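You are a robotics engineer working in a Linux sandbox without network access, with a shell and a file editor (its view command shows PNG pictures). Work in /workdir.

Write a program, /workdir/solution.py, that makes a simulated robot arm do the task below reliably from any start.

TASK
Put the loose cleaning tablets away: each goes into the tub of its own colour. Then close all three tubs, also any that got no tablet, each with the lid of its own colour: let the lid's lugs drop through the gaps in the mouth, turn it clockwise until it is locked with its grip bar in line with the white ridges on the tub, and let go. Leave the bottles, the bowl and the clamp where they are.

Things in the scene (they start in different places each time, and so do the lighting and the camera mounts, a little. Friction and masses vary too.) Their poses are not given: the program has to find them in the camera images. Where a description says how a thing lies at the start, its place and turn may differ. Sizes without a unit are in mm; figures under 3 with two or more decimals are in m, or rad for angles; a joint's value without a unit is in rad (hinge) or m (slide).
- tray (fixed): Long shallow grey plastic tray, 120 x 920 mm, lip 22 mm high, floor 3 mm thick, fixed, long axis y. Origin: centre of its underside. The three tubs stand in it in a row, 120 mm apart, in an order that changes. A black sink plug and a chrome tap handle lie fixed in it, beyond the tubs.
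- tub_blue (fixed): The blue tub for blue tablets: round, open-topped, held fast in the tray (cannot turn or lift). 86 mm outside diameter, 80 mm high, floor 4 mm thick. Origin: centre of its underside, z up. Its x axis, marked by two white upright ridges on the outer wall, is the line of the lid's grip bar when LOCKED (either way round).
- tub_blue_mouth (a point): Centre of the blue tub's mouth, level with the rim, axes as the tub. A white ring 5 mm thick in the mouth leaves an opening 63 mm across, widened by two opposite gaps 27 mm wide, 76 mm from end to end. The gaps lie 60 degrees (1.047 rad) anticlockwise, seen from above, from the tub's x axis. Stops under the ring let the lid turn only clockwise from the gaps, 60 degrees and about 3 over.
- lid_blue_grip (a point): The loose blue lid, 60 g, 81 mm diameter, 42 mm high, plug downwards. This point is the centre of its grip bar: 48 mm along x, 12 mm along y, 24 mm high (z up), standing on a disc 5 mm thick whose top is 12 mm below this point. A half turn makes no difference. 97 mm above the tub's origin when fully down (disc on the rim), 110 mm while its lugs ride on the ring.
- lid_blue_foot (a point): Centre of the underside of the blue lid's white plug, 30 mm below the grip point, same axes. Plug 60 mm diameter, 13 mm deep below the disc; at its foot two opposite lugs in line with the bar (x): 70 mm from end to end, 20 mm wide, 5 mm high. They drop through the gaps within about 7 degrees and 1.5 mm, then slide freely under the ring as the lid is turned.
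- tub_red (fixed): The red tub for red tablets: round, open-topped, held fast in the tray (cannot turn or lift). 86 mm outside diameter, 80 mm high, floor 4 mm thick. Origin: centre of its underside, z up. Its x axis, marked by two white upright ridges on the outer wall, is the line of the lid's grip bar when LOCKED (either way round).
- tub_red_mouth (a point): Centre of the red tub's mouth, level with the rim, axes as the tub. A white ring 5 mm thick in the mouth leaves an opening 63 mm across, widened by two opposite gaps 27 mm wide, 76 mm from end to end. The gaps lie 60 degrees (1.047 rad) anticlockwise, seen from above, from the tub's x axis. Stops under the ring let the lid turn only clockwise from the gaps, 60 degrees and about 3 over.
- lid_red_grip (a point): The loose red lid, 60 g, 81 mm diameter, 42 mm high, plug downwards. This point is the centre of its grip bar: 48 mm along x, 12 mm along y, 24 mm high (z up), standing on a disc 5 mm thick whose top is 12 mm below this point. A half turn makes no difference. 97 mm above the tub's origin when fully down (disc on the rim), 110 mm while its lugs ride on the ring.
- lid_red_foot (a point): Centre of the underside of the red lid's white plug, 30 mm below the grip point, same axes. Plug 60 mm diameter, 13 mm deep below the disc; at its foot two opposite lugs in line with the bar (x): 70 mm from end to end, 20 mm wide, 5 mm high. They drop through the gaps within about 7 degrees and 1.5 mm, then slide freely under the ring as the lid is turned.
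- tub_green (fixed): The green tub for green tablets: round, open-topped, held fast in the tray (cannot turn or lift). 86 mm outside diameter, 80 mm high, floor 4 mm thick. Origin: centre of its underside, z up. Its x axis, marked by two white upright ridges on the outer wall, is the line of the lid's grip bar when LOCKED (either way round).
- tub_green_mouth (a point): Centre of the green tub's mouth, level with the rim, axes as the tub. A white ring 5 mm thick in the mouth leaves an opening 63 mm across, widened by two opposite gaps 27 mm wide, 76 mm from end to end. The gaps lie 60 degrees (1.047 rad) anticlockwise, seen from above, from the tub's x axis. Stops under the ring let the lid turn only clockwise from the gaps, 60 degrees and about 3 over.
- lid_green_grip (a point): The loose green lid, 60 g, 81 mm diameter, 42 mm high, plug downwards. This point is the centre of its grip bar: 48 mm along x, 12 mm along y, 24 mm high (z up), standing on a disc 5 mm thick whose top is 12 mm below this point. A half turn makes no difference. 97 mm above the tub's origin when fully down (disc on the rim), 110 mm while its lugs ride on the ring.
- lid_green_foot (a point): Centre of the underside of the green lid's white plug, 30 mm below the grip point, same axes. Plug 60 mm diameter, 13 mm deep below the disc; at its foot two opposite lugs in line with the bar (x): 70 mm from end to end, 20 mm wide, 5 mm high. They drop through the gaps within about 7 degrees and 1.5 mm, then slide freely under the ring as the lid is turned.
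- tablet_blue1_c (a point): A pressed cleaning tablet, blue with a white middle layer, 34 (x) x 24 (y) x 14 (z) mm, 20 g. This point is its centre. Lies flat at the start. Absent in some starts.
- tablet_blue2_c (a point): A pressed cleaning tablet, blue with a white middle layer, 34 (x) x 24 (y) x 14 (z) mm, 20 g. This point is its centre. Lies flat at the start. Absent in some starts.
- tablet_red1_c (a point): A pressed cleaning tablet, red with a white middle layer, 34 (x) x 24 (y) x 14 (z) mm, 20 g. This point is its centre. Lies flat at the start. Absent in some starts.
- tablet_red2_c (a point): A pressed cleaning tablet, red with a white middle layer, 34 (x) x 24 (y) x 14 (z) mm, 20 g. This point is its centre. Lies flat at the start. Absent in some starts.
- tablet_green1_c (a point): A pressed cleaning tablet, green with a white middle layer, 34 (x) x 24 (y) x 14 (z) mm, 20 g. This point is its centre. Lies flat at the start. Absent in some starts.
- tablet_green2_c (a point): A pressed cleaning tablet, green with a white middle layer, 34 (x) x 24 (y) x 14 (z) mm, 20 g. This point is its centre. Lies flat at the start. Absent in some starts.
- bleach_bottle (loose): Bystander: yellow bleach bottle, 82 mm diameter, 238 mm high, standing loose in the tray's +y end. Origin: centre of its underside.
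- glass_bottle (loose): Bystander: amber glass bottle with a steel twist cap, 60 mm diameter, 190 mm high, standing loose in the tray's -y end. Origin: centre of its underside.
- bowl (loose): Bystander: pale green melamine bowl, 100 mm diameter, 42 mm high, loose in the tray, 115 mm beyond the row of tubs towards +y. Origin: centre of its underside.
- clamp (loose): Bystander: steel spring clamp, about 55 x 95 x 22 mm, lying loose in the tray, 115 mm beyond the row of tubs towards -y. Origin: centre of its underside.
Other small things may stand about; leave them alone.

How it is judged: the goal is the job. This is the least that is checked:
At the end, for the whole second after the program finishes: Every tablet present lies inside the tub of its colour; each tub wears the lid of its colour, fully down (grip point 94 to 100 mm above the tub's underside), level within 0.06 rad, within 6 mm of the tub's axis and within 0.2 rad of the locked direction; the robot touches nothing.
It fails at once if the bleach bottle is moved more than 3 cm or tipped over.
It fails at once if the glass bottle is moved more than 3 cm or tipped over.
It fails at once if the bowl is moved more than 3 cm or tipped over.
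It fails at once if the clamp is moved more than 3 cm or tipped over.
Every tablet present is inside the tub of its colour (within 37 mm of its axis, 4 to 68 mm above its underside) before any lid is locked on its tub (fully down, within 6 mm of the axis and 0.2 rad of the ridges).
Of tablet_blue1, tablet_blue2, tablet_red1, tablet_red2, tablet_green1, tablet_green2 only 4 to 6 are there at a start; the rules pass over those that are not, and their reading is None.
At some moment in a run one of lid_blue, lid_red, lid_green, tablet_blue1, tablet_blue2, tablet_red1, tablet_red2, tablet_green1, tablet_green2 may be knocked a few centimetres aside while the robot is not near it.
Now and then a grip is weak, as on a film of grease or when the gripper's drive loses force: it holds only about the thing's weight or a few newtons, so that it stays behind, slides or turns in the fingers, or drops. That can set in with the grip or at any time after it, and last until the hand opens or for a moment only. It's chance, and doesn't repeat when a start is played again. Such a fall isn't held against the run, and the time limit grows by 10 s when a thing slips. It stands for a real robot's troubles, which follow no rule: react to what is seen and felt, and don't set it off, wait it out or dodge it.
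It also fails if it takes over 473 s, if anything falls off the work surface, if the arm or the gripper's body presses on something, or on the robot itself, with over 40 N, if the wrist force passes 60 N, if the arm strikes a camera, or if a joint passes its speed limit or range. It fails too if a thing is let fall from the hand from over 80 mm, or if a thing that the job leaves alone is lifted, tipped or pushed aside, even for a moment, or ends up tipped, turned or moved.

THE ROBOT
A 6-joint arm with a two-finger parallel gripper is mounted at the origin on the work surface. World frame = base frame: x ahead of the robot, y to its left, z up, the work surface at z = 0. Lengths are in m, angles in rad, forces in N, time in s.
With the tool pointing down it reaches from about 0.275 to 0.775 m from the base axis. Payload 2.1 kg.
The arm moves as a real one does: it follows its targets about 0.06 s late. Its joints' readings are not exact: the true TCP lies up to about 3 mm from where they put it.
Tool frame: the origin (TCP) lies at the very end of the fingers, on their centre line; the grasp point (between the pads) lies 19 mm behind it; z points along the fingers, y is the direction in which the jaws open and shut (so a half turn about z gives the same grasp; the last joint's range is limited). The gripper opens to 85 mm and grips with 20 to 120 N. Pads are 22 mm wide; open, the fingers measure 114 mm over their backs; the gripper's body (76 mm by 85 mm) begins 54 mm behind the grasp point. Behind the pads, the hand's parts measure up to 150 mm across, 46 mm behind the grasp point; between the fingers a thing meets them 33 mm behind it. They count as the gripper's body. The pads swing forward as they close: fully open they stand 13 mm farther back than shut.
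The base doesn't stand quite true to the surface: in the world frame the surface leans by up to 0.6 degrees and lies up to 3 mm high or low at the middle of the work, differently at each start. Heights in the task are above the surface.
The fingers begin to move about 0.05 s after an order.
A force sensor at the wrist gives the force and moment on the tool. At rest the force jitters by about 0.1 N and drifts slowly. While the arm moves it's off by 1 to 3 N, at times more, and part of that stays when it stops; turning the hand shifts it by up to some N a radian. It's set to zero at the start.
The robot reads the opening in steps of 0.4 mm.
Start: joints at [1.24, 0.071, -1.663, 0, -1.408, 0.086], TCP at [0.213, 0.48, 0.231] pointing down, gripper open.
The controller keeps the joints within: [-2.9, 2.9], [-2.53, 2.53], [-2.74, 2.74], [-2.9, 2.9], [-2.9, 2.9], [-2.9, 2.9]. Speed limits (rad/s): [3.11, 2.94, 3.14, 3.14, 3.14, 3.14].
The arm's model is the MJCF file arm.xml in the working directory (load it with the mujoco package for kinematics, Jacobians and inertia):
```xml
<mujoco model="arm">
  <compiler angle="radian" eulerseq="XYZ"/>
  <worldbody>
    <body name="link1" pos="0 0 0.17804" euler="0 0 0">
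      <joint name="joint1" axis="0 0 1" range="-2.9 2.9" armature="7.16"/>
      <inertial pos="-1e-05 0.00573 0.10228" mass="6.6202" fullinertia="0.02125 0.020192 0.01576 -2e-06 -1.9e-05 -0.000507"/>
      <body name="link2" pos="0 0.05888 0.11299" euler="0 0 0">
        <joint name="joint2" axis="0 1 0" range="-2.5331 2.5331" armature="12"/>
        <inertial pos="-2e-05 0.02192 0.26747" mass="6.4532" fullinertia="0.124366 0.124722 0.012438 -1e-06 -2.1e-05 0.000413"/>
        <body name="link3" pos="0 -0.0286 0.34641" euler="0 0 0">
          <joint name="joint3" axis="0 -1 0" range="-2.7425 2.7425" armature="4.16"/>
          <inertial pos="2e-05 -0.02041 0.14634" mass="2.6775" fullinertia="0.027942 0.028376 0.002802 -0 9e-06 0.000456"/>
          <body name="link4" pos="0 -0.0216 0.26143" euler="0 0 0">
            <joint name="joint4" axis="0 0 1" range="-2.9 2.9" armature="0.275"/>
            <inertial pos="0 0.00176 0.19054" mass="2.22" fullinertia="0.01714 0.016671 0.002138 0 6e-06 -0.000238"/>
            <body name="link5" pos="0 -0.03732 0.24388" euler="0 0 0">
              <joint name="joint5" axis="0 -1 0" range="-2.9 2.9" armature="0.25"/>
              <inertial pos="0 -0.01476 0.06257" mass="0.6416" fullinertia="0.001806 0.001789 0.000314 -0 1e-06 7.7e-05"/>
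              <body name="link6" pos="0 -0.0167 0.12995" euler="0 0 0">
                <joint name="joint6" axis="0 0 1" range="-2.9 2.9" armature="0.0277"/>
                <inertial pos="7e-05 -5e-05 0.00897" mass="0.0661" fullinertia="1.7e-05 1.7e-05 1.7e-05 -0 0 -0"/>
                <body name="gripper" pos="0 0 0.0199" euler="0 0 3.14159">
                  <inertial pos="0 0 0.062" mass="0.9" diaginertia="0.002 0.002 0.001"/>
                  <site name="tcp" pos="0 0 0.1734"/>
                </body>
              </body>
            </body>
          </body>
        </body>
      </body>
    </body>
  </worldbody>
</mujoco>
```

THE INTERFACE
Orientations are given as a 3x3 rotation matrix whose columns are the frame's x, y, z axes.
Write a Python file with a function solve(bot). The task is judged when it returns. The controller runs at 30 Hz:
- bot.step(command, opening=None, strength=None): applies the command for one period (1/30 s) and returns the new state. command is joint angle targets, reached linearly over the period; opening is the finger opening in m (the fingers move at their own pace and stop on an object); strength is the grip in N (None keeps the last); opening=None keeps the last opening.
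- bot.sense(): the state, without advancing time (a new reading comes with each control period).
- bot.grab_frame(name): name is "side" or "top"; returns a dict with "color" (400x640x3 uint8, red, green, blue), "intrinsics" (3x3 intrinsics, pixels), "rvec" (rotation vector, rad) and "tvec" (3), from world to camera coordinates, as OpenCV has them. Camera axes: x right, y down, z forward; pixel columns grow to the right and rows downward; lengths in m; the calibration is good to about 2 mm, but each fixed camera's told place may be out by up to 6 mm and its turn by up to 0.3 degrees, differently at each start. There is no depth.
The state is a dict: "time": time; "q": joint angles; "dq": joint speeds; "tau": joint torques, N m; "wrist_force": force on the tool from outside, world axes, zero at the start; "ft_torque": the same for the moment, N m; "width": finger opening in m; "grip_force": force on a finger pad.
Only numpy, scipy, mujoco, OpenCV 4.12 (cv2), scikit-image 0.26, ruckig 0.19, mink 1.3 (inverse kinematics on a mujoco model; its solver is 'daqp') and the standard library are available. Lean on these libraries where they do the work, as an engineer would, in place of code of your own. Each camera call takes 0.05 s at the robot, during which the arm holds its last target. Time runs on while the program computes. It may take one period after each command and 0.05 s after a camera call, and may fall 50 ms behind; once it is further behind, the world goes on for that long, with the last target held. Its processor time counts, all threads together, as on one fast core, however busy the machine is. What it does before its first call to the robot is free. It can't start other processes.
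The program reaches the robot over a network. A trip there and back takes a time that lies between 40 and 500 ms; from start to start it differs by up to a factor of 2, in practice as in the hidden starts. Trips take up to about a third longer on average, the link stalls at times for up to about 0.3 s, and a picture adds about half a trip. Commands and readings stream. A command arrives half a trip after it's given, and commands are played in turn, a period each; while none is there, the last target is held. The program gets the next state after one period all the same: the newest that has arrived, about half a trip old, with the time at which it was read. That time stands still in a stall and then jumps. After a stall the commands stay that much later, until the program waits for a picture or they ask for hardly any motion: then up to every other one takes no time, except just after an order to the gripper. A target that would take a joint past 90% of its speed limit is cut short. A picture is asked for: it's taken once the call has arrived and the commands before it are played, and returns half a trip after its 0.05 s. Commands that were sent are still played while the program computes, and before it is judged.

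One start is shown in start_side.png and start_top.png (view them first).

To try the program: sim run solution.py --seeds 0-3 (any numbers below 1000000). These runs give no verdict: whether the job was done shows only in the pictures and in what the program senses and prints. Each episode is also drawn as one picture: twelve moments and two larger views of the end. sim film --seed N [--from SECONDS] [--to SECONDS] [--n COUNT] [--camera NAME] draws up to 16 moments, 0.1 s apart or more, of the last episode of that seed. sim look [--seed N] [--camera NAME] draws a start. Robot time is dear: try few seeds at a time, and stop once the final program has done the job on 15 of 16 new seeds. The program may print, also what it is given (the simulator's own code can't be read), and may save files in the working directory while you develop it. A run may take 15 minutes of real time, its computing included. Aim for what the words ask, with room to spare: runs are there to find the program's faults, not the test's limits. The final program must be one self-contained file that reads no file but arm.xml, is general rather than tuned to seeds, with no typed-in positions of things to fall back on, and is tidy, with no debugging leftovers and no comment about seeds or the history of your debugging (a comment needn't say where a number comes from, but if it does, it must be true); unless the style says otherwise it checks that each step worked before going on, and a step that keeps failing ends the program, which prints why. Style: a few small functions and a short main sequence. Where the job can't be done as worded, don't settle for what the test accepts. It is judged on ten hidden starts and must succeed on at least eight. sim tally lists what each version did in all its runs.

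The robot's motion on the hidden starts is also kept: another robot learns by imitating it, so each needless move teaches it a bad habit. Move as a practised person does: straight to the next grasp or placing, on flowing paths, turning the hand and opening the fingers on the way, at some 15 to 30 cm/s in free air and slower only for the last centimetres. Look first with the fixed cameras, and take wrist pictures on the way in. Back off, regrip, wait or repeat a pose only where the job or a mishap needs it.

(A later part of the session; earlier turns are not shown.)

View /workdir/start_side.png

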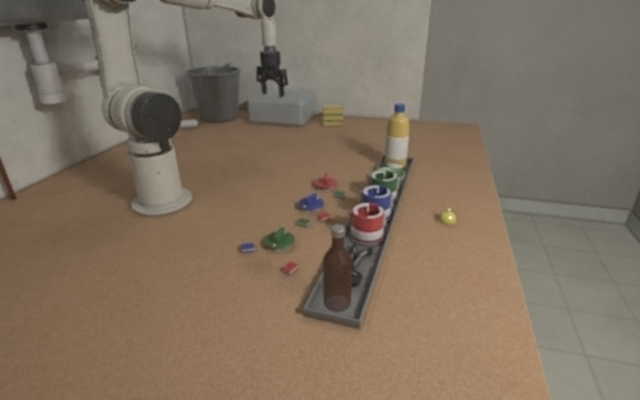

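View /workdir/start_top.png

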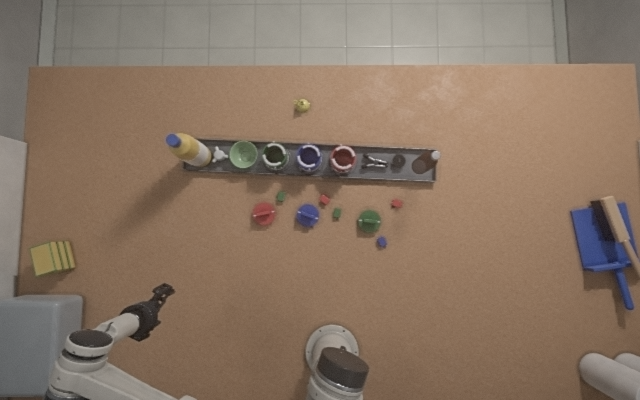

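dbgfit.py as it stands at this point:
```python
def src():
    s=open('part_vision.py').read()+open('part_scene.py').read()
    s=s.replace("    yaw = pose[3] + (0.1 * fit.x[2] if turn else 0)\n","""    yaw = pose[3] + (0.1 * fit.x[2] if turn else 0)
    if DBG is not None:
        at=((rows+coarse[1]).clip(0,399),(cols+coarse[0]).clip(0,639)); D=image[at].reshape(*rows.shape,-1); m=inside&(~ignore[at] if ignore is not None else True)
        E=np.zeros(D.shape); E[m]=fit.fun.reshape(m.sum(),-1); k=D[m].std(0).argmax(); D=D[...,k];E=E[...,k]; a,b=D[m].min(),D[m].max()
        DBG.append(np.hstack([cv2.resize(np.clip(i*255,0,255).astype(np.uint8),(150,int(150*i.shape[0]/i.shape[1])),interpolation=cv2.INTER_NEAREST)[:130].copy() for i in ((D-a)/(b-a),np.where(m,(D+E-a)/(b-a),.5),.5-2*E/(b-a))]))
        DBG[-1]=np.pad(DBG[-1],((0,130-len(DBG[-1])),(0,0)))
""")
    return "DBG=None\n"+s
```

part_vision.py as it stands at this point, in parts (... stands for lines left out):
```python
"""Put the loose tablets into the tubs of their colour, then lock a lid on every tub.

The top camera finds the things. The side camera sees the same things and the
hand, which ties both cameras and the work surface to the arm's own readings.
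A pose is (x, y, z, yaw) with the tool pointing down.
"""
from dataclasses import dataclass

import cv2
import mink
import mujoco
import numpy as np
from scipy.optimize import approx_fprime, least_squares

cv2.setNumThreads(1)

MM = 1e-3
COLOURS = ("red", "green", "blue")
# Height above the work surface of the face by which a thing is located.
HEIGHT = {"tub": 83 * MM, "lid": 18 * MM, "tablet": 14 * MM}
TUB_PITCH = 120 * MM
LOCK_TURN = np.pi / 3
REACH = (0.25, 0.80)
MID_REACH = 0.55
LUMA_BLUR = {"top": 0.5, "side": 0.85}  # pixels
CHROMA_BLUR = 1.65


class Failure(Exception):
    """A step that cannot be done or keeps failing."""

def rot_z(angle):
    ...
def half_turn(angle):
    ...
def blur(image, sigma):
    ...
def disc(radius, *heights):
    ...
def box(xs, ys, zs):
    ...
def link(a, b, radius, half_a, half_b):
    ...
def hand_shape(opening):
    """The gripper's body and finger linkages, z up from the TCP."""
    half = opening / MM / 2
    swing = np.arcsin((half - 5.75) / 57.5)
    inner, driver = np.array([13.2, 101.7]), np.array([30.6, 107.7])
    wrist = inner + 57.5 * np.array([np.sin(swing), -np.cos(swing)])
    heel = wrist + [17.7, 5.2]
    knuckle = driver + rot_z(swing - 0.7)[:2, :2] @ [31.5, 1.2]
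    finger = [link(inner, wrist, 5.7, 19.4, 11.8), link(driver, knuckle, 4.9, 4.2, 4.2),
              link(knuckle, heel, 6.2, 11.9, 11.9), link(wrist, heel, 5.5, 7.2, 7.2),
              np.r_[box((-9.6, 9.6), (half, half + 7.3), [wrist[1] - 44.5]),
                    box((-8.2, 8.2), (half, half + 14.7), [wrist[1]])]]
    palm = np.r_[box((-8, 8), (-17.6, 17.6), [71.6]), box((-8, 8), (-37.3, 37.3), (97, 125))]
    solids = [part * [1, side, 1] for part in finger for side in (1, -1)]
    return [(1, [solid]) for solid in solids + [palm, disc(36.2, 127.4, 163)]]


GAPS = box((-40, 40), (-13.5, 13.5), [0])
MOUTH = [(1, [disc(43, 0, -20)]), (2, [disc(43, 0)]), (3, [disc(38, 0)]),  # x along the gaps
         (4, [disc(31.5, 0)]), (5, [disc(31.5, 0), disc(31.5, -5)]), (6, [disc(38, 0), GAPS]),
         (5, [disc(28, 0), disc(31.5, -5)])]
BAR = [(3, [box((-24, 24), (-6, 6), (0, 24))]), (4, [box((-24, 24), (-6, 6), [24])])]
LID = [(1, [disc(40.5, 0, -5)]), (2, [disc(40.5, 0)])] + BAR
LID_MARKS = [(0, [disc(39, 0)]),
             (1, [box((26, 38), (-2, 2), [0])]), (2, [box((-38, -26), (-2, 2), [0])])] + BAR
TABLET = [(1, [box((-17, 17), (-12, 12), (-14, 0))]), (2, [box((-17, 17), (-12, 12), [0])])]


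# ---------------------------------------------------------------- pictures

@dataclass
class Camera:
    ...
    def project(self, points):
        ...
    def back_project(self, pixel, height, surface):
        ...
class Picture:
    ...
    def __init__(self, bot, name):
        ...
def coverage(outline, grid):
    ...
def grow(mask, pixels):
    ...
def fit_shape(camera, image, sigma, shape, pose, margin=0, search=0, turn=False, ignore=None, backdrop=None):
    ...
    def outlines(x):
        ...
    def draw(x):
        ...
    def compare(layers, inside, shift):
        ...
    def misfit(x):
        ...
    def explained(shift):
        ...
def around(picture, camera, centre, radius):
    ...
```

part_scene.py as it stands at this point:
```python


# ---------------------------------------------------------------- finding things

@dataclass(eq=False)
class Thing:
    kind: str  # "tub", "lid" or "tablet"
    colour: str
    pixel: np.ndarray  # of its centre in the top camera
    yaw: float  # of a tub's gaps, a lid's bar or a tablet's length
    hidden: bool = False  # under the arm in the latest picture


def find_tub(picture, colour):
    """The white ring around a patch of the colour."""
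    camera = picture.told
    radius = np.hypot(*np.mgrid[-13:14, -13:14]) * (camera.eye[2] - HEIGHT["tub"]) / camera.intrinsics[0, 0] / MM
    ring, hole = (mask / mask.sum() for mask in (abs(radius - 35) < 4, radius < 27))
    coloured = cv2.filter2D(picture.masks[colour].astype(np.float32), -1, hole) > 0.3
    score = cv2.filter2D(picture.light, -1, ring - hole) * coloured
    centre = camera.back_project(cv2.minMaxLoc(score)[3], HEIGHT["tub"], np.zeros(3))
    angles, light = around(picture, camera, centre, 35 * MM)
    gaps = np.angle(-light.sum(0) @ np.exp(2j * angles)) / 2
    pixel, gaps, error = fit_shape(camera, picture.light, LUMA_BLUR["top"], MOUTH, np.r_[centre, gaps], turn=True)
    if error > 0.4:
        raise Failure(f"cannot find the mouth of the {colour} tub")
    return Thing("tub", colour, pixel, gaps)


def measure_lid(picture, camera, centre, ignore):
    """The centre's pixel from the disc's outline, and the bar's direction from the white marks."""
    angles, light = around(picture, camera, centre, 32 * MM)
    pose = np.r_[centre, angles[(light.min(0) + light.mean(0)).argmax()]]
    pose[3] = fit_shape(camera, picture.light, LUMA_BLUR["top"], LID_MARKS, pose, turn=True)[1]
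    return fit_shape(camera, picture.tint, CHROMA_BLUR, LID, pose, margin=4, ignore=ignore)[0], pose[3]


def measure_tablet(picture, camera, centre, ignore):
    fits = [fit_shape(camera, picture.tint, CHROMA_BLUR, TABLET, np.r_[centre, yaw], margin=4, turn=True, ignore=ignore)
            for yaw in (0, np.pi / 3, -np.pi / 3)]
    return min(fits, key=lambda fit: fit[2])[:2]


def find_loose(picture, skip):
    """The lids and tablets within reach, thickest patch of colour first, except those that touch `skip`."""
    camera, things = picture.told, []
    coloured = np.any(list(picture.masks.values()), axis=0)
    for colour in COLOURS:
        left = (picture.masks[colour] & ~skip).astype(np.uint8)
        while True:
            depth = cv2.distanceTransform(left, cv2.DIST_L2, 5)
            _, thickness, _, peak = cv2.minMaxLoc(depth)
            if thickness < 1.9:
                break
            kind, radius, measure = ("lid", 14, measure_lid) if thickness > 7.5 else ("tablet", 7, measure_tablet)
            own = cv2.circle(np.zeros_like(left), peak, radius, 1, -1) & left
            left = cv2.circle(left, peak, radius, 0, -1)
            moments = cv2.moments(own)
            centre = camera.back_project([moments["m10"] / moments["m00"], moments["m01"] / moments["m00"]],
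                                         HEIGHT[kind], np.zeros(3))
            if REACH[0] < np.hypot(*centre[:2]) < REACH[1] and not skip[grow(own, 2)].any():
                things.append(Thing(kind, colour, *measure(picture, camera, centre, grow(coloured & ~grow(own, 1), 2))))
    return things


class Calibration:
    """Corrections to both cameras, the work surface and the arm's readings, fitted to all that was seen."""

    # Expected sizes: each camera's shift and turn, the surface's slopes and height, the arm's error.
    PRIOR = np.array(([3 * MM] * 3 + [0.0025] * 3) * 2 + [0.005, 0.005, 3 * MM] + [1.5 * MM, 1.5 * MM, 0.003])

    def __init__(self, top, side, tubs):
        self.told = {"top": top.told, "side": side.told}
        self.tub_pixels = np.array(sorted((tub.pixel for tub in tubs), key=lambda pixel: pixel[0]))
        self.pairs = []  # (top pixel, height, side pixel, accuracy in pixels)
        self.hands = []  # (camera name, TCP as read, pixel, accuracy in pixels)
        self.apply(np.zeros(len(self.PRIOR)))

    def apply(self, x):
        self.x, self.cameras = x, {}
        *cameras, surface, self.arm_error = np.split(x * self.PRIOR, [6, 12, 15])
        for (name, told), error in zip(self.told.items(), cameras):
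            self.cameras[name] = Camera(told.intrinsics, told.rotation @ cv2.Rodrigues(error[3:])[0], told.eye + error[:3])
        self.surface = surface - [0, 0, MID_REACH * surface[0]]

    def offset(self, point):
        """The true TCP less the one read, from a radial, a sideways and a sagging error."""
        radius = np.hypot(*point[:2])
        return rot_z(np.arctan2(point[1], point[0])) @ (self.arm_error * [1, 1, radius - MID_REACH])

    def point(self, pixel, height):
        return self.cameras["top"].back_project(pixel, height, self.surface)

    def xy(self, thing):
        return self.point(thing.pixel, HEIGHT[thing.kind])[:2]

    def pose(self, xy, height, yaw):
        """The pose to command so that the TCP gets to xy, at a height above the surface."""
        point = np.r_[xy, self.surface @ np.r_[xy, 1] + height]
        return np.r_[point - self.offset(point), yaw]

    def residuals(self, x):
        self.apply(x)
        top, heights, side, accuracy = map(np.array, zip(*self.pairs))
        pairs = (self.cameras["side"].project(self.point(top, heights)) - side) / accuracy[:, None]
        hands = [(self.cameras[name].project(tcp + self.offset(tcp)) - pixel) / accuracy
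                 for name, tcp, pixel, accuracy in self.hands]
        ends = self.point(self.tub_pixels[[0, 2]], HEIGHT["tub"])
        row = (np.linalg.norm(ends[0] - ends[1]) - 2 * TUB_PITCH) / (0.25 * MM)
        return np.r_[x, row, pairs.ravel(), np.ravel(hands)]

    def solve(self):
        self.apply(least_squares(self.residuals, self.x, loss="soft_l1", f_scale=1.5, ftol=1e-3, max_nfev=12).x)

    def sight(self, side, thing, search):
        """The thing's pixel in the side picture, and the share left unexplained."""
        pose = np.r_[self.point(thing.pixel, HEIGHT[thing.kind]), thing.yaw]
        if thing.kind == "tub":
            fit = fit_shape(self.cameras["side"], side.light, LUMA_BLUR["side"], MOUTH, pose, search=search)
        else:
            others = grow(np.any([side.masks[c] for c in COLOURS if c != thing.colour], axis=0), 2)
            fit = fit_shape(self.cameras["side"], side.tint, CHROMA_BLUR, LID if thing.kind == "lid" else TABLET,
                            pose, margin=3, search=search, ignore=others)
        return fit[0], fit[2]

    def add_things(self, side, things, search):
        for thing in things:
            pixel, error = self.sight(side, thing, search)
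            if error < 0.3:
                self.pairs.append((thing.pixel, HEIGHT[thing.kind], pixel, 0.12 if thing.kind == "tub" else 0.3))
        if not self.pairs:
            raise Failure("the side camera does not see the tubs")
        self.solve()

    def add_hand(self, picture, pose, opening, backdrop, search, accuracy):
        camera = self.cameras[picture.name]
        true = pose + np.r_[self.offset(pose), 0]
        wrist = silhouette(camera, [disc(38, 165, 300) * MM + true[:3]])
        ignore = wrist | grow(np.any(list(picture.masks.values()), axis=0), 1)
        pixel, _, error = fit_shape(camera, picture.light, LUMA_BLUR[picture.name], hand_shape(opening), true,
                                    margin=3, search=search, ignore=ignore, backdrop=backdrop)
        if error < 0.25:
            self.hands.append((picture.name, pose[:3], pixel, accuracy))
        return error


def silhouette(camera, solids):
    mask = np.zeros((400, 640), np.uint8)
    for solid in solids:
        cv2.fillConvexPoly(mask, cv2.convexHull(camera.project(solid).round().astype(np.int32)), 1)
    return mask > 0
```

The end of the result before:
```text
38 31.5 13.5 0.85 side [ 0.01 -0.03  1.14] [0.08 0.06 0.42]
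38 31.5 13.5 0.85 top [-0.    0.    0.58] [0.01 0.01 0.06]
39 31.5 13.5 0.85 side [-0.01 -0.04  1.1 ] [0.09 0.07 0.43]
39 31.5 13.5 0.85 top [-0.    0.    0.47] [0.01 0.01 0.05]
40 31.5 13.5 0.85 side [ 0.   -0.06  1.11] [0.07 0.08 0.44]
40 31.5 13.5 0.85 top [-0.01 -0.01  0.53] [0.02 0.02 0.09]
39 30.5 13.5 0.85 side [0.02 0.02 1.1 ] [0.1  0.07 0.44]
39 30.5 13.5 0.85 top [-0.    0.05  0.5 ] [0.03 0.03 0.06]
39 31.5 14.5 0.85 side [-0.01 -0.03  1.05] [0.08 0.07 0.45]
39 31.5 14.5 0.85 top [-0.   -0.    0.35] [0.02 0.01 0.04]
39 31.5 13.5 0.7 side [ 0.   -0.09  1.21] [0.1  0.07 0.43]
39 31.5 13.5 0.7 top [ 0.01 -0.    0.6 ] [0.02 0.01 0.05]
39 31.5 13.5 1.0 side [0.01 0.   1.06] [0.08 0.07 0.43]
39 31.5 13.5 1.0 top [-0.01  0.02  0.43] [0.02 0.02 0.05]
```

```bash
cd /workdir; python - <<'E'
s=open('part_vision.py').read()
a=s.index('GAPS = box'); b=s.index('TABLET = [')
s=s[:a]+'''GAPS = box((-42, 42), (-14.5, 14.5), [0])
MOUTH = [(1, [disc(43, 0, -8)]), (2, [disc(43, 0)]), (3, [disc(39, 0)]),  # x along the gaps
         (4, [disc(31.5, 0)]), (5, [disc(31.5, 0), disc(31.5, -5)]), (6, [disc(39, 0), GAPS]),
         (5, [disc(28, 0), disc(31.5, -5)])]
MARKS_AND_BAR = [(1, [box((26, 38), (-2, 2), [0])]), (2, [box((-38, -26), (-2, 2), [0])]),
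                 (3, [box((-24, 24), (-6, 6), (0, 24))]), (4, [box((-24, 24), (-6, 6), [24])])]
LID = [(5, [disc(40.5, 0, -5)]), (6, [disc(40.5, 0)])] + MARKS_AND_BAR
LID_TOP = [(0, [disc(39, 0)])] + MARKS_AND_BAR
'''+s[b:]
s=s.replace('{"top": 0.5, "side": 0.85}','{"top": 0.55, "side": 0.9}')
s=s.replace('from dataclasses import dataclass','from collections import Counter\nfrom dataclasses import dataclass')
s=s.replace('"tablet": 14 * MM}','"tablet": 14 * MM}\nSEATED_LID = 88 * MM  # top of the disc; PLUG higher while the lugs ride on the ring\nPLUG = 13 * MM')
open('part_vision.py','w').write(s)
s=open('part_scene.py').read()
s=s.replace('LID_MARKS','LID_TOP').replace('''    hidden: bool = False  # under the arm in the latest picture
''','''    hidden: bool = False  # under the arm in the latest picture
    on_tub: bool = False

    @property
    def name(self):
        return f"{self.colour} {self.kind}"

    @property
    def height(self):
        return SEATED_LID if self.on_tub else HEIGHT[self.kind]
''').replace('HEIGHT[thing.kind]','thing.height')
s=s.replace('''        self.hands = []  # (camera name, TCP as read, pixel, accuracy in pixels)
''','''        self.hands = []  # (camera name, TCP as read, pixel, accuracy in pixels)
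        self.touches = []  # (TCP as read, its known height above the surface)
''').replace('''        return np.r_[x, row,''','''        touches = [(self.pose(tcp[:2], height, 0)[2] - tcp[2]) / (0.4 * MM) for tcp, height in self.touches]
        return np.r_[x, row, touches,''')
open('part_scene.py','w').write(s)
E
cat > part_task.py <<'E'


class Scene:
    """Where the tubs and the things still to be moved are, kept up to date from the top camera."""

    def __init__(self, arm):
        self.arm = arm
        top, self.side = Picture(arm.bot, "top"), Picture(arm.bot, "side")
        self.tubs = {colour: find_tub(top, colour) for colour in COLOURS}
        self.cal = Calibration(top, self.side, self.tubs.values())
        self.cal.add_things(self.side, self.tubs.values(), search=4)
        coloured = np.any(list(top.masks.values()), axis=0)
        from_tray_on = self.outline([self.in_tray(along, out, 0) for along in (-0.7, 0.7) for out in (0.065, -0.5)])
        self.fixtures = grow(coloured & from_tray_on, 2)
        for tub in self.tubs.values():
            self.fixtures |= self.outline(disc(47, 0, 100) * MM + np.r_[self.cal.xy(tub), 0])
        self.ring_light = {colour: self.mouth_light(top, tub) for colour, tub in self.tubs.items()}
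        self.loose = find_loose(top, self.fixtures | self.arm_mask())
        self.turned, self.locked = set(), set()  # colours whose lid was felt to lock, and seen locked
        if sorted(thing.colour for thing in self.loose if thing.kind == "lid") != sorted(COLOURS):
            raise Failure("cannot find one lid of each colour")
        self.cal.add_things(self.side, self.loose, search=1)
        for picture in (top, self.side):
            backdrop = cv2.morphologyEx(blur(picture.light, 1), cv2.MORPH_CLOSE, np.ones((41, 41)))
            self.cal.add_hand(picture, *arm.read(), backdrop, search=4, accuracy=0.25)

    def tray_axes(self):
        """The middle tub, and as rows the directions along the tray (+y) and out of it towards the robot."""
        left, middle, right = self.cal.point(self.cal.tub_pixels, HEIGHT["tub"])[:, :2]
        along = (left - right) / np.linalg.norm(left - right)
        return middle, np.array([along, [-along[1], along[0]]])

    def in_tray(self, along, out, *rest):
        middle, axes = self.tray_axes()
        return np.r_[middle + np.array([along, out]) @ axes, rest]

    def outline(self, points):
        return silhouette(self.cal.cameras["top"], np.array(points))

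    def arm_mask(self):
        ends = [centre + disc(radius, -radius / 2, radius / 2) * MM for centre, radius in self.arm.joints()]
        return np.any([self.outline(np.r_[a, b]) for a, b in zip(ends, ends[1:])], axis=0)

    def mouth_light(self, top, tub):
        return np.median(around(top, self.cal.cameras["top"], self.cal.point(tub.pixel, tub.height), 35 * MM)[1])

    def lid_on(self, top, tub):
        """The lid that covers the tub's white ring, if one does."""
        if self.mouth_light(top, tub) > 0.55 * self.ring_light[tub.colour]:
            return None
        pixel, yaw = measure_lid(top, self.cal.cameras["top"], np.r_[self.cal.xy(tub), SEATED_LID], None)
        return Thing("lid", tub.colour, pixel, yaw, on_tub=True)

    def look(self):
        """Update the things from a top picture; returns the names of those that have gone missing."""
        top = Picture(self.arm.bot, "top")
        arm = self.arm_mask()

        def under_arm(thing):
            return arm[cv2.circle(np.zeros(arm.shape, np.uint8), thing.pixel.astype(int).tolist(),
                                  8 if thing.kind == "tablet" else 15, 1, -1) > 0].any()

        seen = find_loose(top, self.fixtures | arm)
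        for colour, tub in self.tubs.items():
            if colour in self.locked or under_arm(tub):
                continue
            lid = self.lid_on(top, tub)
            if lid and colour in self.turned and abs(half_turn(lid.yaw - tub.yaw + LOCK_TURN)) < 0.12:
                self.locked.add(colour)
            elif lid:
                seen.append(lid)
            self.turned.discard(colour)
        missing = Counter(thing.name for thing in self.loose) - Counter(thing.name for thing in seen)
        for thing in self.loose:
            if missing[thing.name] and under_arm(thing) and thing.height == HEIGHT[thing.kind]:
                missing[thing.name] -= 1
                thing.hidden = True
                seen.append(thing)
        if not +missing:
            self.loose = seen
        return list(+missing)

    def still_there(self, thing):
        """Check with the side camera on a thing that the arm hides from the top one."""
        pixel, error = self.cal.sight(Picture(self.arm.bot, "side"), thing, search=0)
        expected = self.cal.cameras["side"].project(self.cal.point(thing.pixel, thing.height))
        return error < 0.3 and np.linalg.norm(pixel - expected) < 1.2

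    def obstacles(self, target):
        """What the hand must keep clear of, as upright capsules (end, end, radius, height)."""
        capsules = [(self.in_tray(-0.46, out), self.in_tray(0.46, out), 2 * MM, 22 * MM) for out in (-0.058, 0.058)]
        for sign, radius, height in ((1, 0.05, 0.045), (-1, 0.045, 0.025)):  # bowl and clamp, then the bottles
            capsules += [(self.in_tray(sign * 0.22, 0), self.in_tray(sign * 0.35, 0), radius, height),
                         (self.in_tray(sign * 0.38, 0), self.in_tray(sign * 0.43, 0), 0.045, 0.24)]
        for thing in [*self.tubs.values(), *self.loose]:
            xy, direction = self.cal.xy(thing), rot_z(thing.yaw)[:2, 0]
            sizes = {"tub": [(0, 45, 88)], "lid": [(0, 40.5, 18), (19, 7, 42)], "tablet": [(7, 13.5, 14)]}[thing.kind]
            capsules += [(xy - half * MM * direction, xy + half * MM * direction, radius * MM, height * MM)
                         for half, radius, height in sizes if thing is not target]
        return capsules


# ---------------------------------------------------------------- the arm

PERIOD = 1 / 30
FAST, BRISK, SLOW, FEELING = 0.28, 0.15, 0.06, 0.006  # m/s
TURN_RATE = 1.5  # rad/s
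GRIP = 20  # N: ample for these things, and a jammed one slips before the wrist is overloaded
CONTACT = 5  # N
MAX_LEAD = 3.5 * MM  # of the target over the reading while feeling down, which bounds the force


class Arm:
    """Smooth tool-down motion through waypoints, over a link that answers late."""

    def __init__(self, bot):
        self.bot = bot
        self.model = mujoco.MjModel.from_xml_path("arm.xml")
        self.data = mujoco.MjData(self.model)
        self.goal = mink.FrameTask("tcp", "site", position_cost=1.0, orientation_cost=0.3)
        self.target = mink.Configuration(self.model, np.array(bot.sense()["q"]))
        self.pose = self.read()[0]
        self.wrenches = deque(maxlen=8)

    def read(self):
        """The pose and the finger opening in the newest reading."""
        state = self.bot.sense()
        self.data.qpos[:] = state["q"]
        mujoco.mj_kinematics(self.model, self.data)
        axes = self.data.site_xmat[0]
        return np.r_[self.data.site_xpos[0], np.arctan2(axes[3], axes[0])], state["width"]

    def joints(self):
        """Centres and radii (mm) of balls that, joined up, enclose the arm from shoulder to fingers."""
        tcp = self.read()[0][:3]
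        at = self.data.xpos
        return [(at[2], 110), (at[3], 110), (at[4], 55), (at[5], 65), ((at[5] + at[6]) / 2, 65), (tcp + [0, 0, 0.06], 70)]

    def wrench(self):
        return np.mean(self.wrenches, axis=0)

    def holding(self):
        return self.bot.sense()["width"] > 6 * MM

    def step(self, pose, opening=None):
        rotation = mink.SO3.from_matrix(rot_z(pose[3]) @ np.diag([1.0, -1, -1]))
        self.goal.set_target(mink.SE3.from_rotation_and_translation(rotation, pose[:3]))
        for _ in range(2):
            self.target.integrate_inplace(mink.solve_ik(self.target, [self.goal], 1.0, "daqp", 1e-8, limits=[]), 1.0)
        self.pose = np.array(pose)
        state = self.bot.step(self.target.q, opening, GRIP)
        self.wrenches.append(np.r_[state["wrist_force"], state["ft_torque"]])

    def hold(self, seconds, opening=None):
        for _ in range(round(seconds / PERIOD)):
            self.step(self.pose, opening)

    def move(self, legs, opening=None, carrying=False):
        """Follow (pose, speed) legs with rounded corners; the opening is set after the first leg.

        When carrying, brakes and returns False if the fingers come up empty.
        """
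        poses, times = [self.pose], [0]
        for pose, speed in legs:
            change = pose - poses[-1]
            times.append(times[-1] + max(np.linalg.norm(change[:3]) / speed, abs(change[3]) / TURN_RATE, 1e-3))
            poses.append(pose)
        window = np.hanning(15)[1:-1]
        clock = np.arange(2 - len(window), times[-1] / PERIOD + len(window)) * PERIOD
        path = np.array([np.convolve(np.interp(clock, times, axis), window / window.sum(), "valid")
                         for axis in np.transpose(poses)]).T
        for i, pose in enumerate(path):
            velocity = pose - self.pose
            self.step(pose, opening if (i - len(window) / 2) * PERIOD > times[1] or len(legs) == 1 else None)
            if carrying and not self.holding():
                for share in np.linspace(0.9, 0.1, 8):
                    self.step(self.pose + share * velocity)
                return False
        return True

    def feel_down(self, lowest):
        """Go down slowly until something is felt. Returns the pose read then, or None at `lowest`."""
        self.hold(0.1)
        for _ in range(round(((self.pose[2] - lowest) / FEELING * 2 + 1.5) / PERIOD)):
            read = self.read()[0]
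            if self.wrenches[-1][2] - self.wrenches[0][2] > CONTACT or self.wrenches[-1][2] > 2 * CONTACT:
                return read
            if read[2] < lowest + 0.7 * MM:
                break
            z = max(self.pose[2] - FEELING * PERIOD, min(self.pose[2], read[2] - MAX_LEAD), lowest)
            self.step(np.r_[self.pose[:2], z, self.pose[3]])
        return None

    def nearest_yaw(self, xy, yaw, then_turn=0.0):
        """Of the half turns that give this grasp, the nearest that leaves the last joint room."""
        wrist = self.target.q[5] + np.arctan2(xy[1], xy[0]) - np.arctan2(self.pose[1], self.pose[0])
        turns = half_turn(yaw - self.pose[3]) + np.pi * np.array([0, -1, 1])
        return self.pose[3] + min((t for t in turns if -2.75 < wrist - t < 2.75 - then_turn), key=abs)


# ---------------------------------------------------------------- the job

TIP_CLEARANCE = 4 * MM  # of the fingertips over the surface, or over a lid's disc, when grasping
OVER_THINGS = 70 * MM  # heights of the TCP
OVER_TUBS = 135 * MM
TABLET_OVER_TUB = 112 * MM
TABLET_RELEASE = 67 * MM
MAX_TRIES = 4


def up(pose, rise):
    return pose + [0, 0, rise, 0]


def gate(scene, tub_xy, other_xy):
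    """Where the way between a tub and another place passes in front of the tray, clear of its other things."""
    axes = scene.tray_axes()[1]
    along, out = axes @ (other_xy - tub_xy)
    return tub_xy + np.array([np.clip(along * 0.125 / max(out, 0.01), -0.1, 0.1), 0.125]) @ axes


def travel(scene, xy, yaw, height, start_height):
    """Legs that rise to start_height and lead to a place, in and out of the tray by way of the gates."""
    arm, cal = scene.arm, scene.cal
    middle, axes = scene.tray_axes()
    here = arm.pose[:2] + cal.offset(arm.pose)[:2]
    leaving, entering = ((p - middle) @ axes[1] < 0.07 for p in (here, xy))
    points = [(here, max(start_height, arm.pose[2] - cal.pose(here, 0, 0)[2]))]
    if leaving != entering:
        tub, other = (here, xy) if leaving else (xy, here)
        if (other - middle) @ axes[1] > 0.125 or abs((other - tub) @ axes[0]) > 0.1:
            points.append((gate(scene, tub, other), points[0][1] if leaving else height))
        elif entering:
            points[0] = (here, height)
    points.append((xy, height))
    lengths = np.cumsum([0] + [np.linalg.norm(b[0] - a[0]) + 1e-6 for a, b in zip(points, points[1:])])
    yaws = arm.pose[3] + (yaw - arm.pose[3]) * lengths / lengths[-1]
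    return [(cal.pose(*point, y), FAST if i else BRISK) for i, (point, y) in enumerate(zip(points, yaws))]


def leave_height(scene):
    """How high the empty hand must rise before it moves off."""
    middle, axes = scene.tray_axes()
    return OVER_TUBS if (scene.arm.pose[:2] - middle) @ axes[1] < 0.12 else OVER_THINGS


def stand_back(scene):
    """Draw the arm in, out of the top camera's view of the work."""
    xy = 0.32 * rot_z(np.copysign(0.6, scene.arm.pose[1]))[:2, 0]
    yaw = scene.arm.pose[3] + np.arctan2(xy[1], xy[0]) - np.arctan2(scene.arm.pose[1], scene.arm.pose[0])
    scene.arm.move(travel(scene, xy, yaw, OVER_TUBS, leave_height(scene)), opening=40 * MM)


def clearance(obstacles, xy, height, yaw, opening):
    """The least level distance from the hand, at this grasp, to anything tall enough to meet it."""
    pads = box((-11, 0, 11), np.outer((-1, 1), opening / MM / 2 + np.array([0, 9])).ravel(), (0, 10))
    points = np.vstack([pads] + [solid for _, (solid,) in hand_shape(opening)]) * MM @ rot_z(yaw).T + np.r_[xy, height]
    least = 1.0
    for a, b, radius, top in obstacles:
        p = points[points[:, 2] < top + 3 * MM, :2] - a
        nearest = np.clip(p @ (b - a) / ((b - a) @ (b - a) + 1e-12), 0, 1)[:, None] * (b - a)
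        least = min(least, np.linalg.norm(p - nearest, axis=1).min(initial=1) - radius)
    return least


def choose_grasp(scene, thing):
    """The (xy, height, yaw, opening) of the plainest grasp that has room, and that room."""
    if thing.kind == "lid":
        height, options = thing.height + TIP_CLEARANCE, [(0, 0, 32), (0, 0, 22)]
    else:  # (turn, shift along the pads, opening)
        height = TIP_CLEARANCE
        options = [(turn, shift, size + spare) for shift in (0, 5, -5) for turn, size in ((0, 24), (np.pi / 2, 34))
                   for spare in (18, 10)]
    grasps = [(scene.cal.xy(thing) + shift * MM * rot_z(thing.yaw + turn)[:2, 0], height, thing.yaw + turn, opening * MM)
              for turn, shift, opening in options]
    obstacles, best = scene.obstacles(thing), None
    for grasp in grasps:
        room = clearance(obstacles, *grasp)
        if best is None or room > best[1]:
            best = grasp, room
        if room > 4 * MM:
            break
    return best


def pick(scene, thing):
    """Close the fingers on the thing. Returns the height of the TCP, or None if the grasp missed."""
    arm, cal = scene.arm, scene.cal
    (xy, height, yaw, opening), room = choose_grasp(scene, thing)
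    yaw = arm.nearest_yaw(xy, yaw, LOCK_TURN * thing.on_tub)
    legs = travel(scene, xy, yaw, OVER_TUBS if thing.on_tub else OVER_THINGS, leave_height(scene))
    goal = cal.pose(xy, height, yaw)
    if thing.on_tub or room < 1 * MM:  # its height or its surroundings are uncertain: go by feel
        arm.move(legs + [(up(goal, 20 * MM if thing.on_tub else 32 * MM), SLOW)], opening)
        touch = arm.feel_down(goal[2] - 8 * MM * thing.on_tub)
        if touch is not None:
            height += touch[2] + TIP_CLEARANCE - goal[2]
            arm.move([(cal.pose(xy, height, yaw), SLOW)])
    else:
        arm.move(legs + [(up(goal, 20 * MM), BRISK), (goal, SLOW)], opening)
    arm.hold(0.3, opening=0.0)
    side = Picture(arm.bot, "side")
    pose, width = arm.read()
    if not 9 * MM < width < (17 * MM if thing.kind == "lid" else 38 * MM):
        arm.hold(0.3, opening)
        return None
    if not thing.on_tub:
        cal.add_hand(side, pose, width, scene.side.light, search=1, accuracy=0.18)
    return height


def put_away(scene, tablet):
    arm, cal, tub = scene.arm, scene.cal, scene.tubs[tablet.colour]
    if pick(scene, tablet) is None:
        return False
    width, xy = arm.read()[1], cal.xy(tub)
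    yaw = arm.nearest_yaw(xy, tub.yaw + np.pi / 2)  # the fingers' backs go into the gaps
    legs = travel(scene, xy, yaw, TABLET_OVER_TUB, OVER_THINGS)
    if not arm.move(legs + [(cal.pose(xy, TABLET_RELEASE, yaw), 0.08)], carrying=True):
        tablet.over_tub = np.linalg.norm(arm.read()[0][:2] - xy) < 0.06
        return False
    arm.hold(0.2, width + 6 * MM)
    scene.loose.remove(tablet)
    return True


def way_in(arm, free):
    """The level step towards the opening, from the push of the ring on a lid that rests on it."""
    force, moment = np.split(arm.wrench() - free, 2)
    if np.hypot(*force[:2]) > 0.6 * force[2]:
        return force[:2] / np.hypot(*force[:2]) * 0.8 * MM
    moment = moment - np.cross([0, 0, -SENSOR_TO_FOOT], force)
    contact = np.array([-moment[1], moment[0]])
    return -contact / np.linalg.norm(contact) * 1.6 * MM


SENSOR_TO_FOOT = 0.1734 + 0.022


def seat(scene, ring):
    """Lower the held lid until it is fully down; `ring` is the z of the TCP when the lugs meet the ring."""
    arm = scene.arm
    free = arm.wrench()
    for _ in range(5):
        touch = arm.feel_down(ring - PLUG - 4 * MM)
        if touch is None or not arm.holding():
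            return None
        if touch[2] < ring - PLUG + 3 * MM:
            return touch
        arm.hold(0.6)
        step = way_in(arm, free)
        raised = np.r_[arm.pose[:2], touch[2] + 1 * MM, arm.pose[3]]
        arm.move([(raised, 0.02), (raised + np.r_[step, 0, 0], 0.02)])
        arm.hold(0.5)
        free = arm.wrench()
    return None


def close_tub(scene, lid):
    arm, cal, tub = scene.arm, scene.cal, scene.tubs[lid.colour]
    height = pick(scene, lid)
    if height is None:
        return False
    xy, down = cal.xy(tub), arm.pose
    turn = half_turn(tub.yaw - LOCK_TURN - arm.pose[3] + 0.5) - 0.5
    if not (lid.on_tub and height < SEATED_LID + TIP_CLEARANCE + 3 * MM):
        yaw = arm.nearest_yaw(xy, tub.yaw, LOCK_TURN)
        ring = cal.pose(xy, SEATED_LID + PLUG + TIP_CLEARANCE, yaw)
        legs = travel(scene, xy, yaw, OVER_TUBS, ring[2] + 3 * MM if lid.on_tub else OVER_THINGS + 20 * MM)
        if not arm.move(legs + [(up(ring, 12 * MM), 0.1), (up(ring, 2.5 * MM), 0.04)], carrying=True):
            return False
        touch = seat(scene, ring[2])
        if touch is None:
            arm.move([(up(arm.pose, 3 * MM), 0.02)])
            arm.hold(0.3, 30 * MM)
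            return False
        down, turn = np.r_[arm.pose[:2], touch[2] + 1 * MM, yaw], -LOCK_TURN
        cal.add_touch(touch, SEATED_LID + TIP_CLEARANCE)
    arm.move([(down, 0.03), (down + [0, 0, 0, turn], 0.03)])
    arm.hold(0.25, 30 * MM)
    scene.loose.remove(lid)
    scene.turned.add(lid.colour)
    return True


def survey(scene, clear_view):
    """Bring the scene up to date, standing back if asked to or if something has gone from sight."""
    if not clear_view and not scene.look():
        return
    stand_back(scene)
    missing = scene.look()
    if missing:
        raise Failure(f"cannot find the {' and the '.join(missing)} any more")


def next_thing(scene):
    """Tablets before lids; the nearest of those in plain view first."""
    return min(scene.loose, default=None, key=lambda thing: (
        thing.kind != "tablet", thing.hidden, np.linalg.norm(scene.cal.xy(thing) - scene.arm.pose[:2])))


def solve(bot):
    try:
        scene, tries = Scene(Arm(bot)), Counter()
        while len(scene.locked) < len(COLOURS):
            thing = next_thing(scene)
            if thing is None or (thing.hidden and not scene.still_there(thing)):
                survey(scene, clear_view=True)
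                continue
            done = (put_away if thing.kind == "tablet" else close_tub)(scene, thing)
            print(f"{thing.name}: {'done' if done else 'slipped or missed'}")
            tries[thing.name] += 1
            if tries[thing.name] > MAX_TRIES + 2:
                raise Failure(f"the {thing.name} keeps failing")
            survey(scene, clear_view=not done or not scene.loose)
        print("all tablets are put away and the three lids are locked")
    except Failure as failure:
        print(f"stopped: {failure}")
E
python - <<'E'
s=open('part_scene.py').read()
s=s.replace('silhouette(camera, [disc(38, 165, 300) * MM + true[:3]])','silhouette(camera, disc(38, 165, 300) * MM + true[:3])')
s=s.replace('''pixel, accuracy))
        return error
''','''pixel, accuracy))
            self.solve()

    def add_touch(self, pose, height):
        self.touches.append((pose[:3], height))
        self.solve()
''')
s=s[:s.index('def silhouette')]+'''def silhouette(camera, points):
    hull = cv2.convexHull(camera.project(points).round().astype(np.int32))
    return cv2.fillConvexPoly(np.zeros((400, 640), np.uint8), hull, 1) > 0
'''
open('part_scene.py','w').write(s)
E
sed -i 's/import Counter/import Counter, deque/' part_vision.py
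cat part_vision.py part_scene.py part_task.py > solution.py
cat > devwrap.txt <<'E'

# ---- development logging
import pickle as _p, os as _os
class _Bot:
    def __init__(s,b): s.b=b; s.log=[]; s.pics=[]; s.st=b.sense(); s.ev=[]
    def sense(s): return s.b.sense()
    def step(s,q,o=None,f=None):
        st=s.b.step(q,o,f); s.log.append((np.array(q),o,st)); return st
    def grab_frame(s,n):
        f=s.b.grab_frame(n); s.pics.append((n,f,s.b.sense(),len(s.log))); return f
_solve=solve; _print=print; _B=[None]
np.set_printoptions(precision=2,suppress=True,linewidth=200)
def print(*a): _print('%6.1f'%_B[0].sense()['time'],*a)
def _wrap(name,fmt):
    f=globals()[name]
    def g(*a,**k):
        r=f(*a,**k); m=fmt(r,*a,**k)
        if m: print('   ',name,m)
        return r
    globals()[name]=g
_wrap('choose_grasp',lambda r,sc,t:(r[1]<.006 or t.hidden or t.on_tub) and f'{t.name} room {r[1]*1e3:.1f} open {r[0][3]*1e3:.0f} hidden {t.hidden} on_tub {t.on_tub}')
_wrap('way_in',lambda r,arm,free:f'{r*1e3} {arm.wrench()-free}')
_wrap('seat',lambda r,sc,ring:f'seat error {(r[2]-ring+PLUG)*1e3:.1f} F {sc.arm.wrench()}' if r is not None else 'NOT SEATED')
_wrap('stand_back',lambda r,sc:'.')
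_look=Scene.look
def _l(s):
    old=list(s.loose); r=_look(s)
    for t in s.loose:
        d=min([np.linalg.norm(t.pixel-o.pixel) for o in old if o.name==t.name],default=99)
        if d>1: print('    MOVED',t.name,round(d*3.6),'mm to',s.cal.xy(t),t.on_tub)
    if r: print('    MISSING',r)
    return r
Scene.look=_l
#HOOK
def solve(bot):
    b=_B[0]=_Bot(bot)
    try: _solve(b)
    finally:
        k=int(abs(b.pics[0][1]['tvec'][0])*1e7); _print('log',k)
        _p.dump((b.log,b.pics),open(f'data/run_{k}.pkl','wb'))
E
cat > gt.txt <<'E'
_seat=seat
def seat(scene,ring):
    p0=scene.arm.pose.copy(); r=_seat(scene,ring)
    if r is None: return r
    arm=scene.arm; c=np.r_[arm.pose[:2],r[2]+.002,arm.pose[3]]; arm.move([(c,.02)]); out=[]
    for ax in (0,1):
        e=[]
        for sg in (1,-1):
            d=np.zeros(4); d[ax]=sg; arm.hold(.6); F0=arm.wrench()[ax] if sg==1 and ax==0 else F0
            for i in range(60):
                arm.step(arm.pose+d*.003*PERIOD)
                if -sg*arm.wrenches[-1][ax]>3.5: break
            e.append(arm.read()[0][ax]); arm.move([(c,.02)])
        c[ax]=np.mean(e); arm.move([(c,.02)]); out.append((c[ax]-p0[ax],e[0]-e[1]))
    print('    GT centre-aim, play',np.array(out).T.ravel()*1e3,'yaw',round(np.degrees(c[3])%180)); return r
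E
cat > mk.sh <<'E'
cd /workdir; python - "$@" <<'P'
import sys
w=open('devwrap.txt').read().replace('#HOOK',''.join(open(f).read() for f in sys.argv[1:]))
open('dev.py','w').write(open('solution.py').read()+w)
P
E
sh mk.sh gt.txt; sim run dev.py --seeds 1
```

```text
seed 1: ran (104.77 s, 1.38 s of it while the program computed)
  peaks (forces smoothed over 0.04 s; joint_speed as a share of its limit): {'wrist_N': 25.83, 'joint_speed': 0.46}
  printed:
       8.7 blue tablet: done
      16.0 blue tablet: done
      17.4     choose_grasp red tablet room 76.8 open 42 hidden True on_tub False
      23.4 red tablet: done
      31.2 green tablet: done
      41.5     seat seat error -1.0 F [-0.21 -0.28  1.57 -0.    0.08  0.02]
      52.3     GT centre-aim, play [-0.49  1.02  2.89  3.49] yaw 66
      53.8 red lid: done
      55.0     choose_grasp green lid room 75.9 open 32 hidden True on_tub False
      63.8     seat seat error -0.7 F [-0.2   0.03  1.47  0.04  0.11 -0.01]
      74.9     GT centre-aim, play [-0.52 -0.1   3.33  3.35] yaw 59
      76.3 green lid: done
      87.7     seat seat error -0.5 F [-0.36  0.17  2.3   0.05  0.14  0.  ]
      98.9     GT centre-aim, play [-0.45 -0.57  3.17  3.36] yaw 56
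     100.2 blue lid: done
     102.4     stand_back .
     103.2 all tablets are put away and the three lids are locked
    log 348684
seed 1 drawn, picture: /workdir/pics/film_16_1.png
1 run
```

View /workdir/pics/film_16_1.png

```bash
cd /workdir; sim run dev.py --seeds 4-6
```

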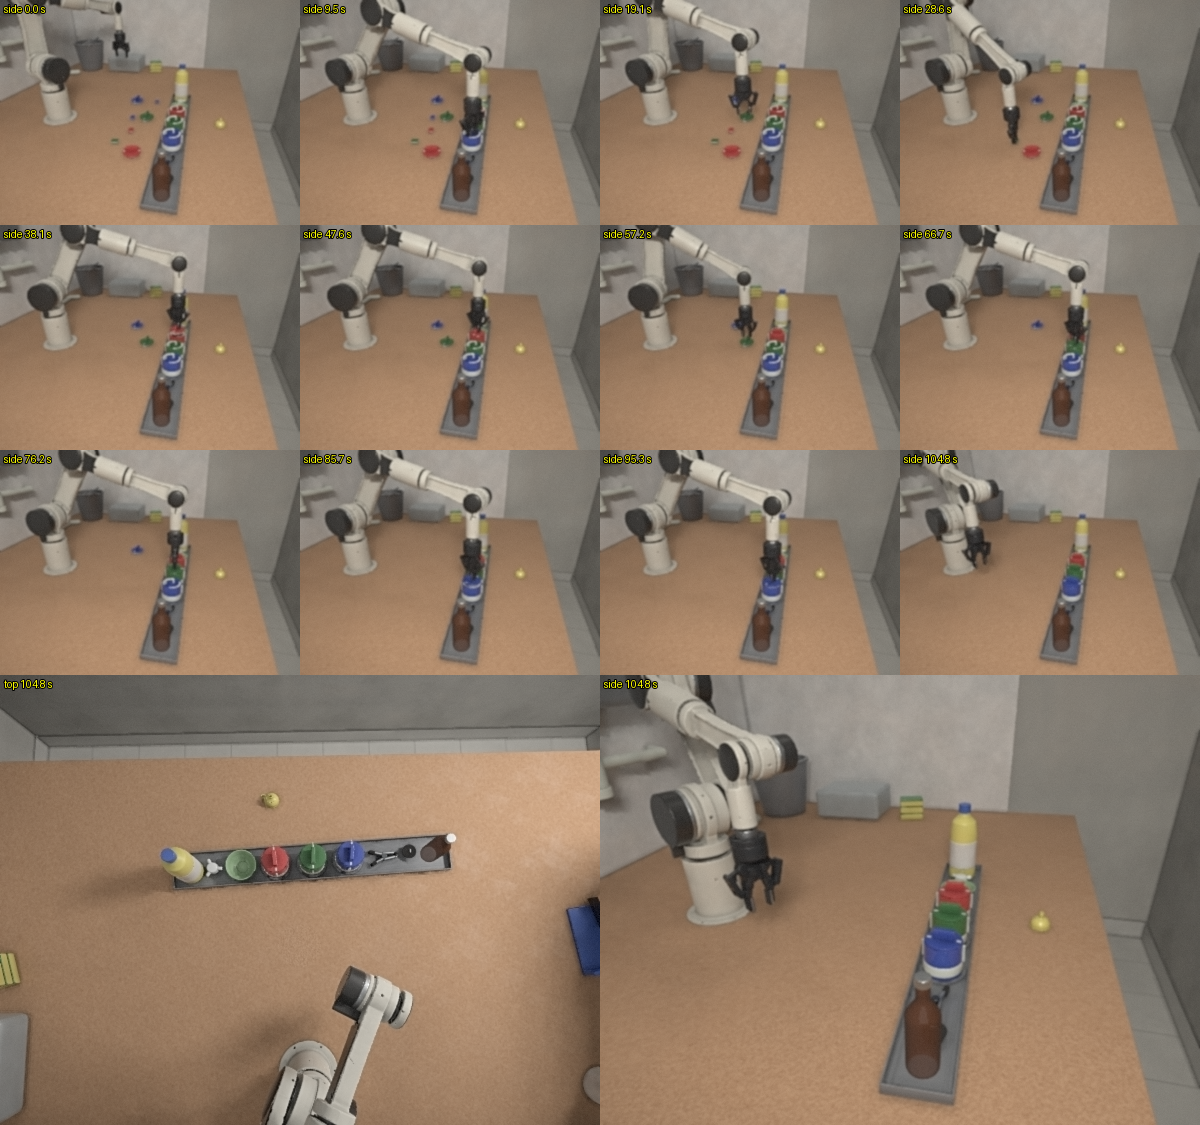

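```text
seed 4: ran (105.31 s, 1.6 s of it while the program computed)
  peaks (forces smoothed over 0.04 s; joint_speed as a share of its limit): {'wrist_N': 31.43, 'joint_speed': 0.5}
  printed:
       8.2 green tablet: done
      16.2 red tablet: done
      22.6 red tablet: done
      30.9 blue tablet: done
      41.4     seat seat error -0.3 F [-2.37  1.69  1.55  0.38  0.49  0.  ]
      52.5     GT centre-aim, play [-1.33  1.17  2.8   3.3 ] yaw 46
      53.9 green lid: done
      65.8     seat seat error -1.1 F [-0.28  0.01  1.74  0.01  0.14  0.01]
      77.1     GT centre-aim, play [-1.23  0.65  3.18  3.33] yaw 56
      78.5 red lid: done
      88.1     seat seat error 0.0 F [0.24 0.4  0.   0.03 0.03 0.  ]
      99.3     GT centre-aim, play [-1.34  0.69  3.34  3.3 ] yaw 31
     100.8 blue lid: done
     102.8     stand_back .
     103.7 all tablets are put away and the three lids are locked
    log 232907
seed 5: ran (141.94 s, 1.77 s of it while the program computed)
  peaks (forces smoothed over 0.04 s; joint_speed as a share of its limit): {'wrist_N': 23.57, 'joint_speed': 0.53}
  printed:
       8.5 blue tablet: done
      16.0 red tablet: done
      24.8 green tablet: done
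      32.2 green tablet: done
      40.0 red tablet: done
      48.0 blue tablet: done
      58.7     way_in [-1.53  0.46] [-4.8   1.52 18.84  0.18  0.55 -0.  ]
      61.6     way_in [-1.5   0.56] [-4.77  0.81 12.27  0.06  0.67 -0.01]
      66.3     seat seat error -0.3 F [-0.18 -0.31  1.43  0.01  0.11  0.01]
      78.0     GT centre-aim, play [-3.12  1.1   3.33  3.29] yaw 38
      79.4 red lid: done
      89.7     way_in [-1.08  1.18] [-4.41  0.77 18.94 -0.13  0.6  -0.05]
      94.6     seat seat error -1.0 F [ 0.19 -0.44  1.47 -0.    0.11  0.01]
     106.4     GT centre-aim, play [-1.59  1.96  3.49  3.31] yaw 22
     107.8 blue lid: done
     109.5     choose_grasp green lid room 168.9 open 32 hidden True on_tub False
     118.9     way_in [-1.    1.25] [-9.73  1.39 20.47 -0.05  1.64 -0.07]
     123.5     seat seat error 0.6 F [-0.68 -0.35  1.5   0.01  0.11  0.01]
     135.8     GT centre-aim, play [-1.48  1.75  3.29  4.16] yaw 84
     137.1 green lid: done
     139.3     stand_back .
     140.3 all tablets are put away and the three lids are locked
    log 204557
seed 6: ran (117.28 s, 1.47 s of it while the program computed)
  peaks (forces smoothed over 0.04 s; joint_speed as a share of its limit): {'wrist_N': 28.37, 'joint_speed': 0.6}
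  printed:
       8.3 blue tablet: done
      15.2 green tablet: done
      22.5 red tablet: done
      31.5 green tablet: done
      32.4     MOVED blue lid 66 mm to [0.54 0.28] False
      40.3     way_in [-1.43  0.72] [-8.67  3.02 22.99  0.29  1.11 -0.02]
      44.9     seat seat error -0.3 F [-0.4  -0.08  1.07 -0.    0.09  0.01]
      56.6     GT centre-aim, play [-1.68  1.64  2.91  3.86] yaw 83
      58.0 green lid: done
      67.8     way_in [0.01 1.6 ] [-4.56  4.54 20.44  0.24  0.9  -0.07]
      70.8     way_in [-0.3   0.74] [-1.38  3.37 -1.71  0.82  0.22 -0.05]
      74.9     seat seat error -0.6 F [ 4.87  0.68  2.74  0.19 -0.89  0.02]
      86.5     GT centre-aim, play [1.43 3.36 3.06 3.33] yaw 45
      87.9 blue lid: done
      89.5     choose_grasp red lid room 85.2 open 32 hidden True on_tub False
      99.1     seat seat error -0.3 F [-3.85  1.79  2.43  0.33  0.74 -0.  ]
     111.2     GT centre-aim, play [-1.39  0.78  3.11  4.11] yaw 88
     112.6 red lid: done
     114.7     stand_back .
     115.7 all tablets are put away and the three lids are locked
    log 1069
seed 4 drawn, picture: /workdir/pics/film_19_4.png
seed 5 drawn, picture: /workdir/pics/film_19_5.png
seed 6 drawn, picture: /workdir/pics/film_19_6.png
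3 run
```

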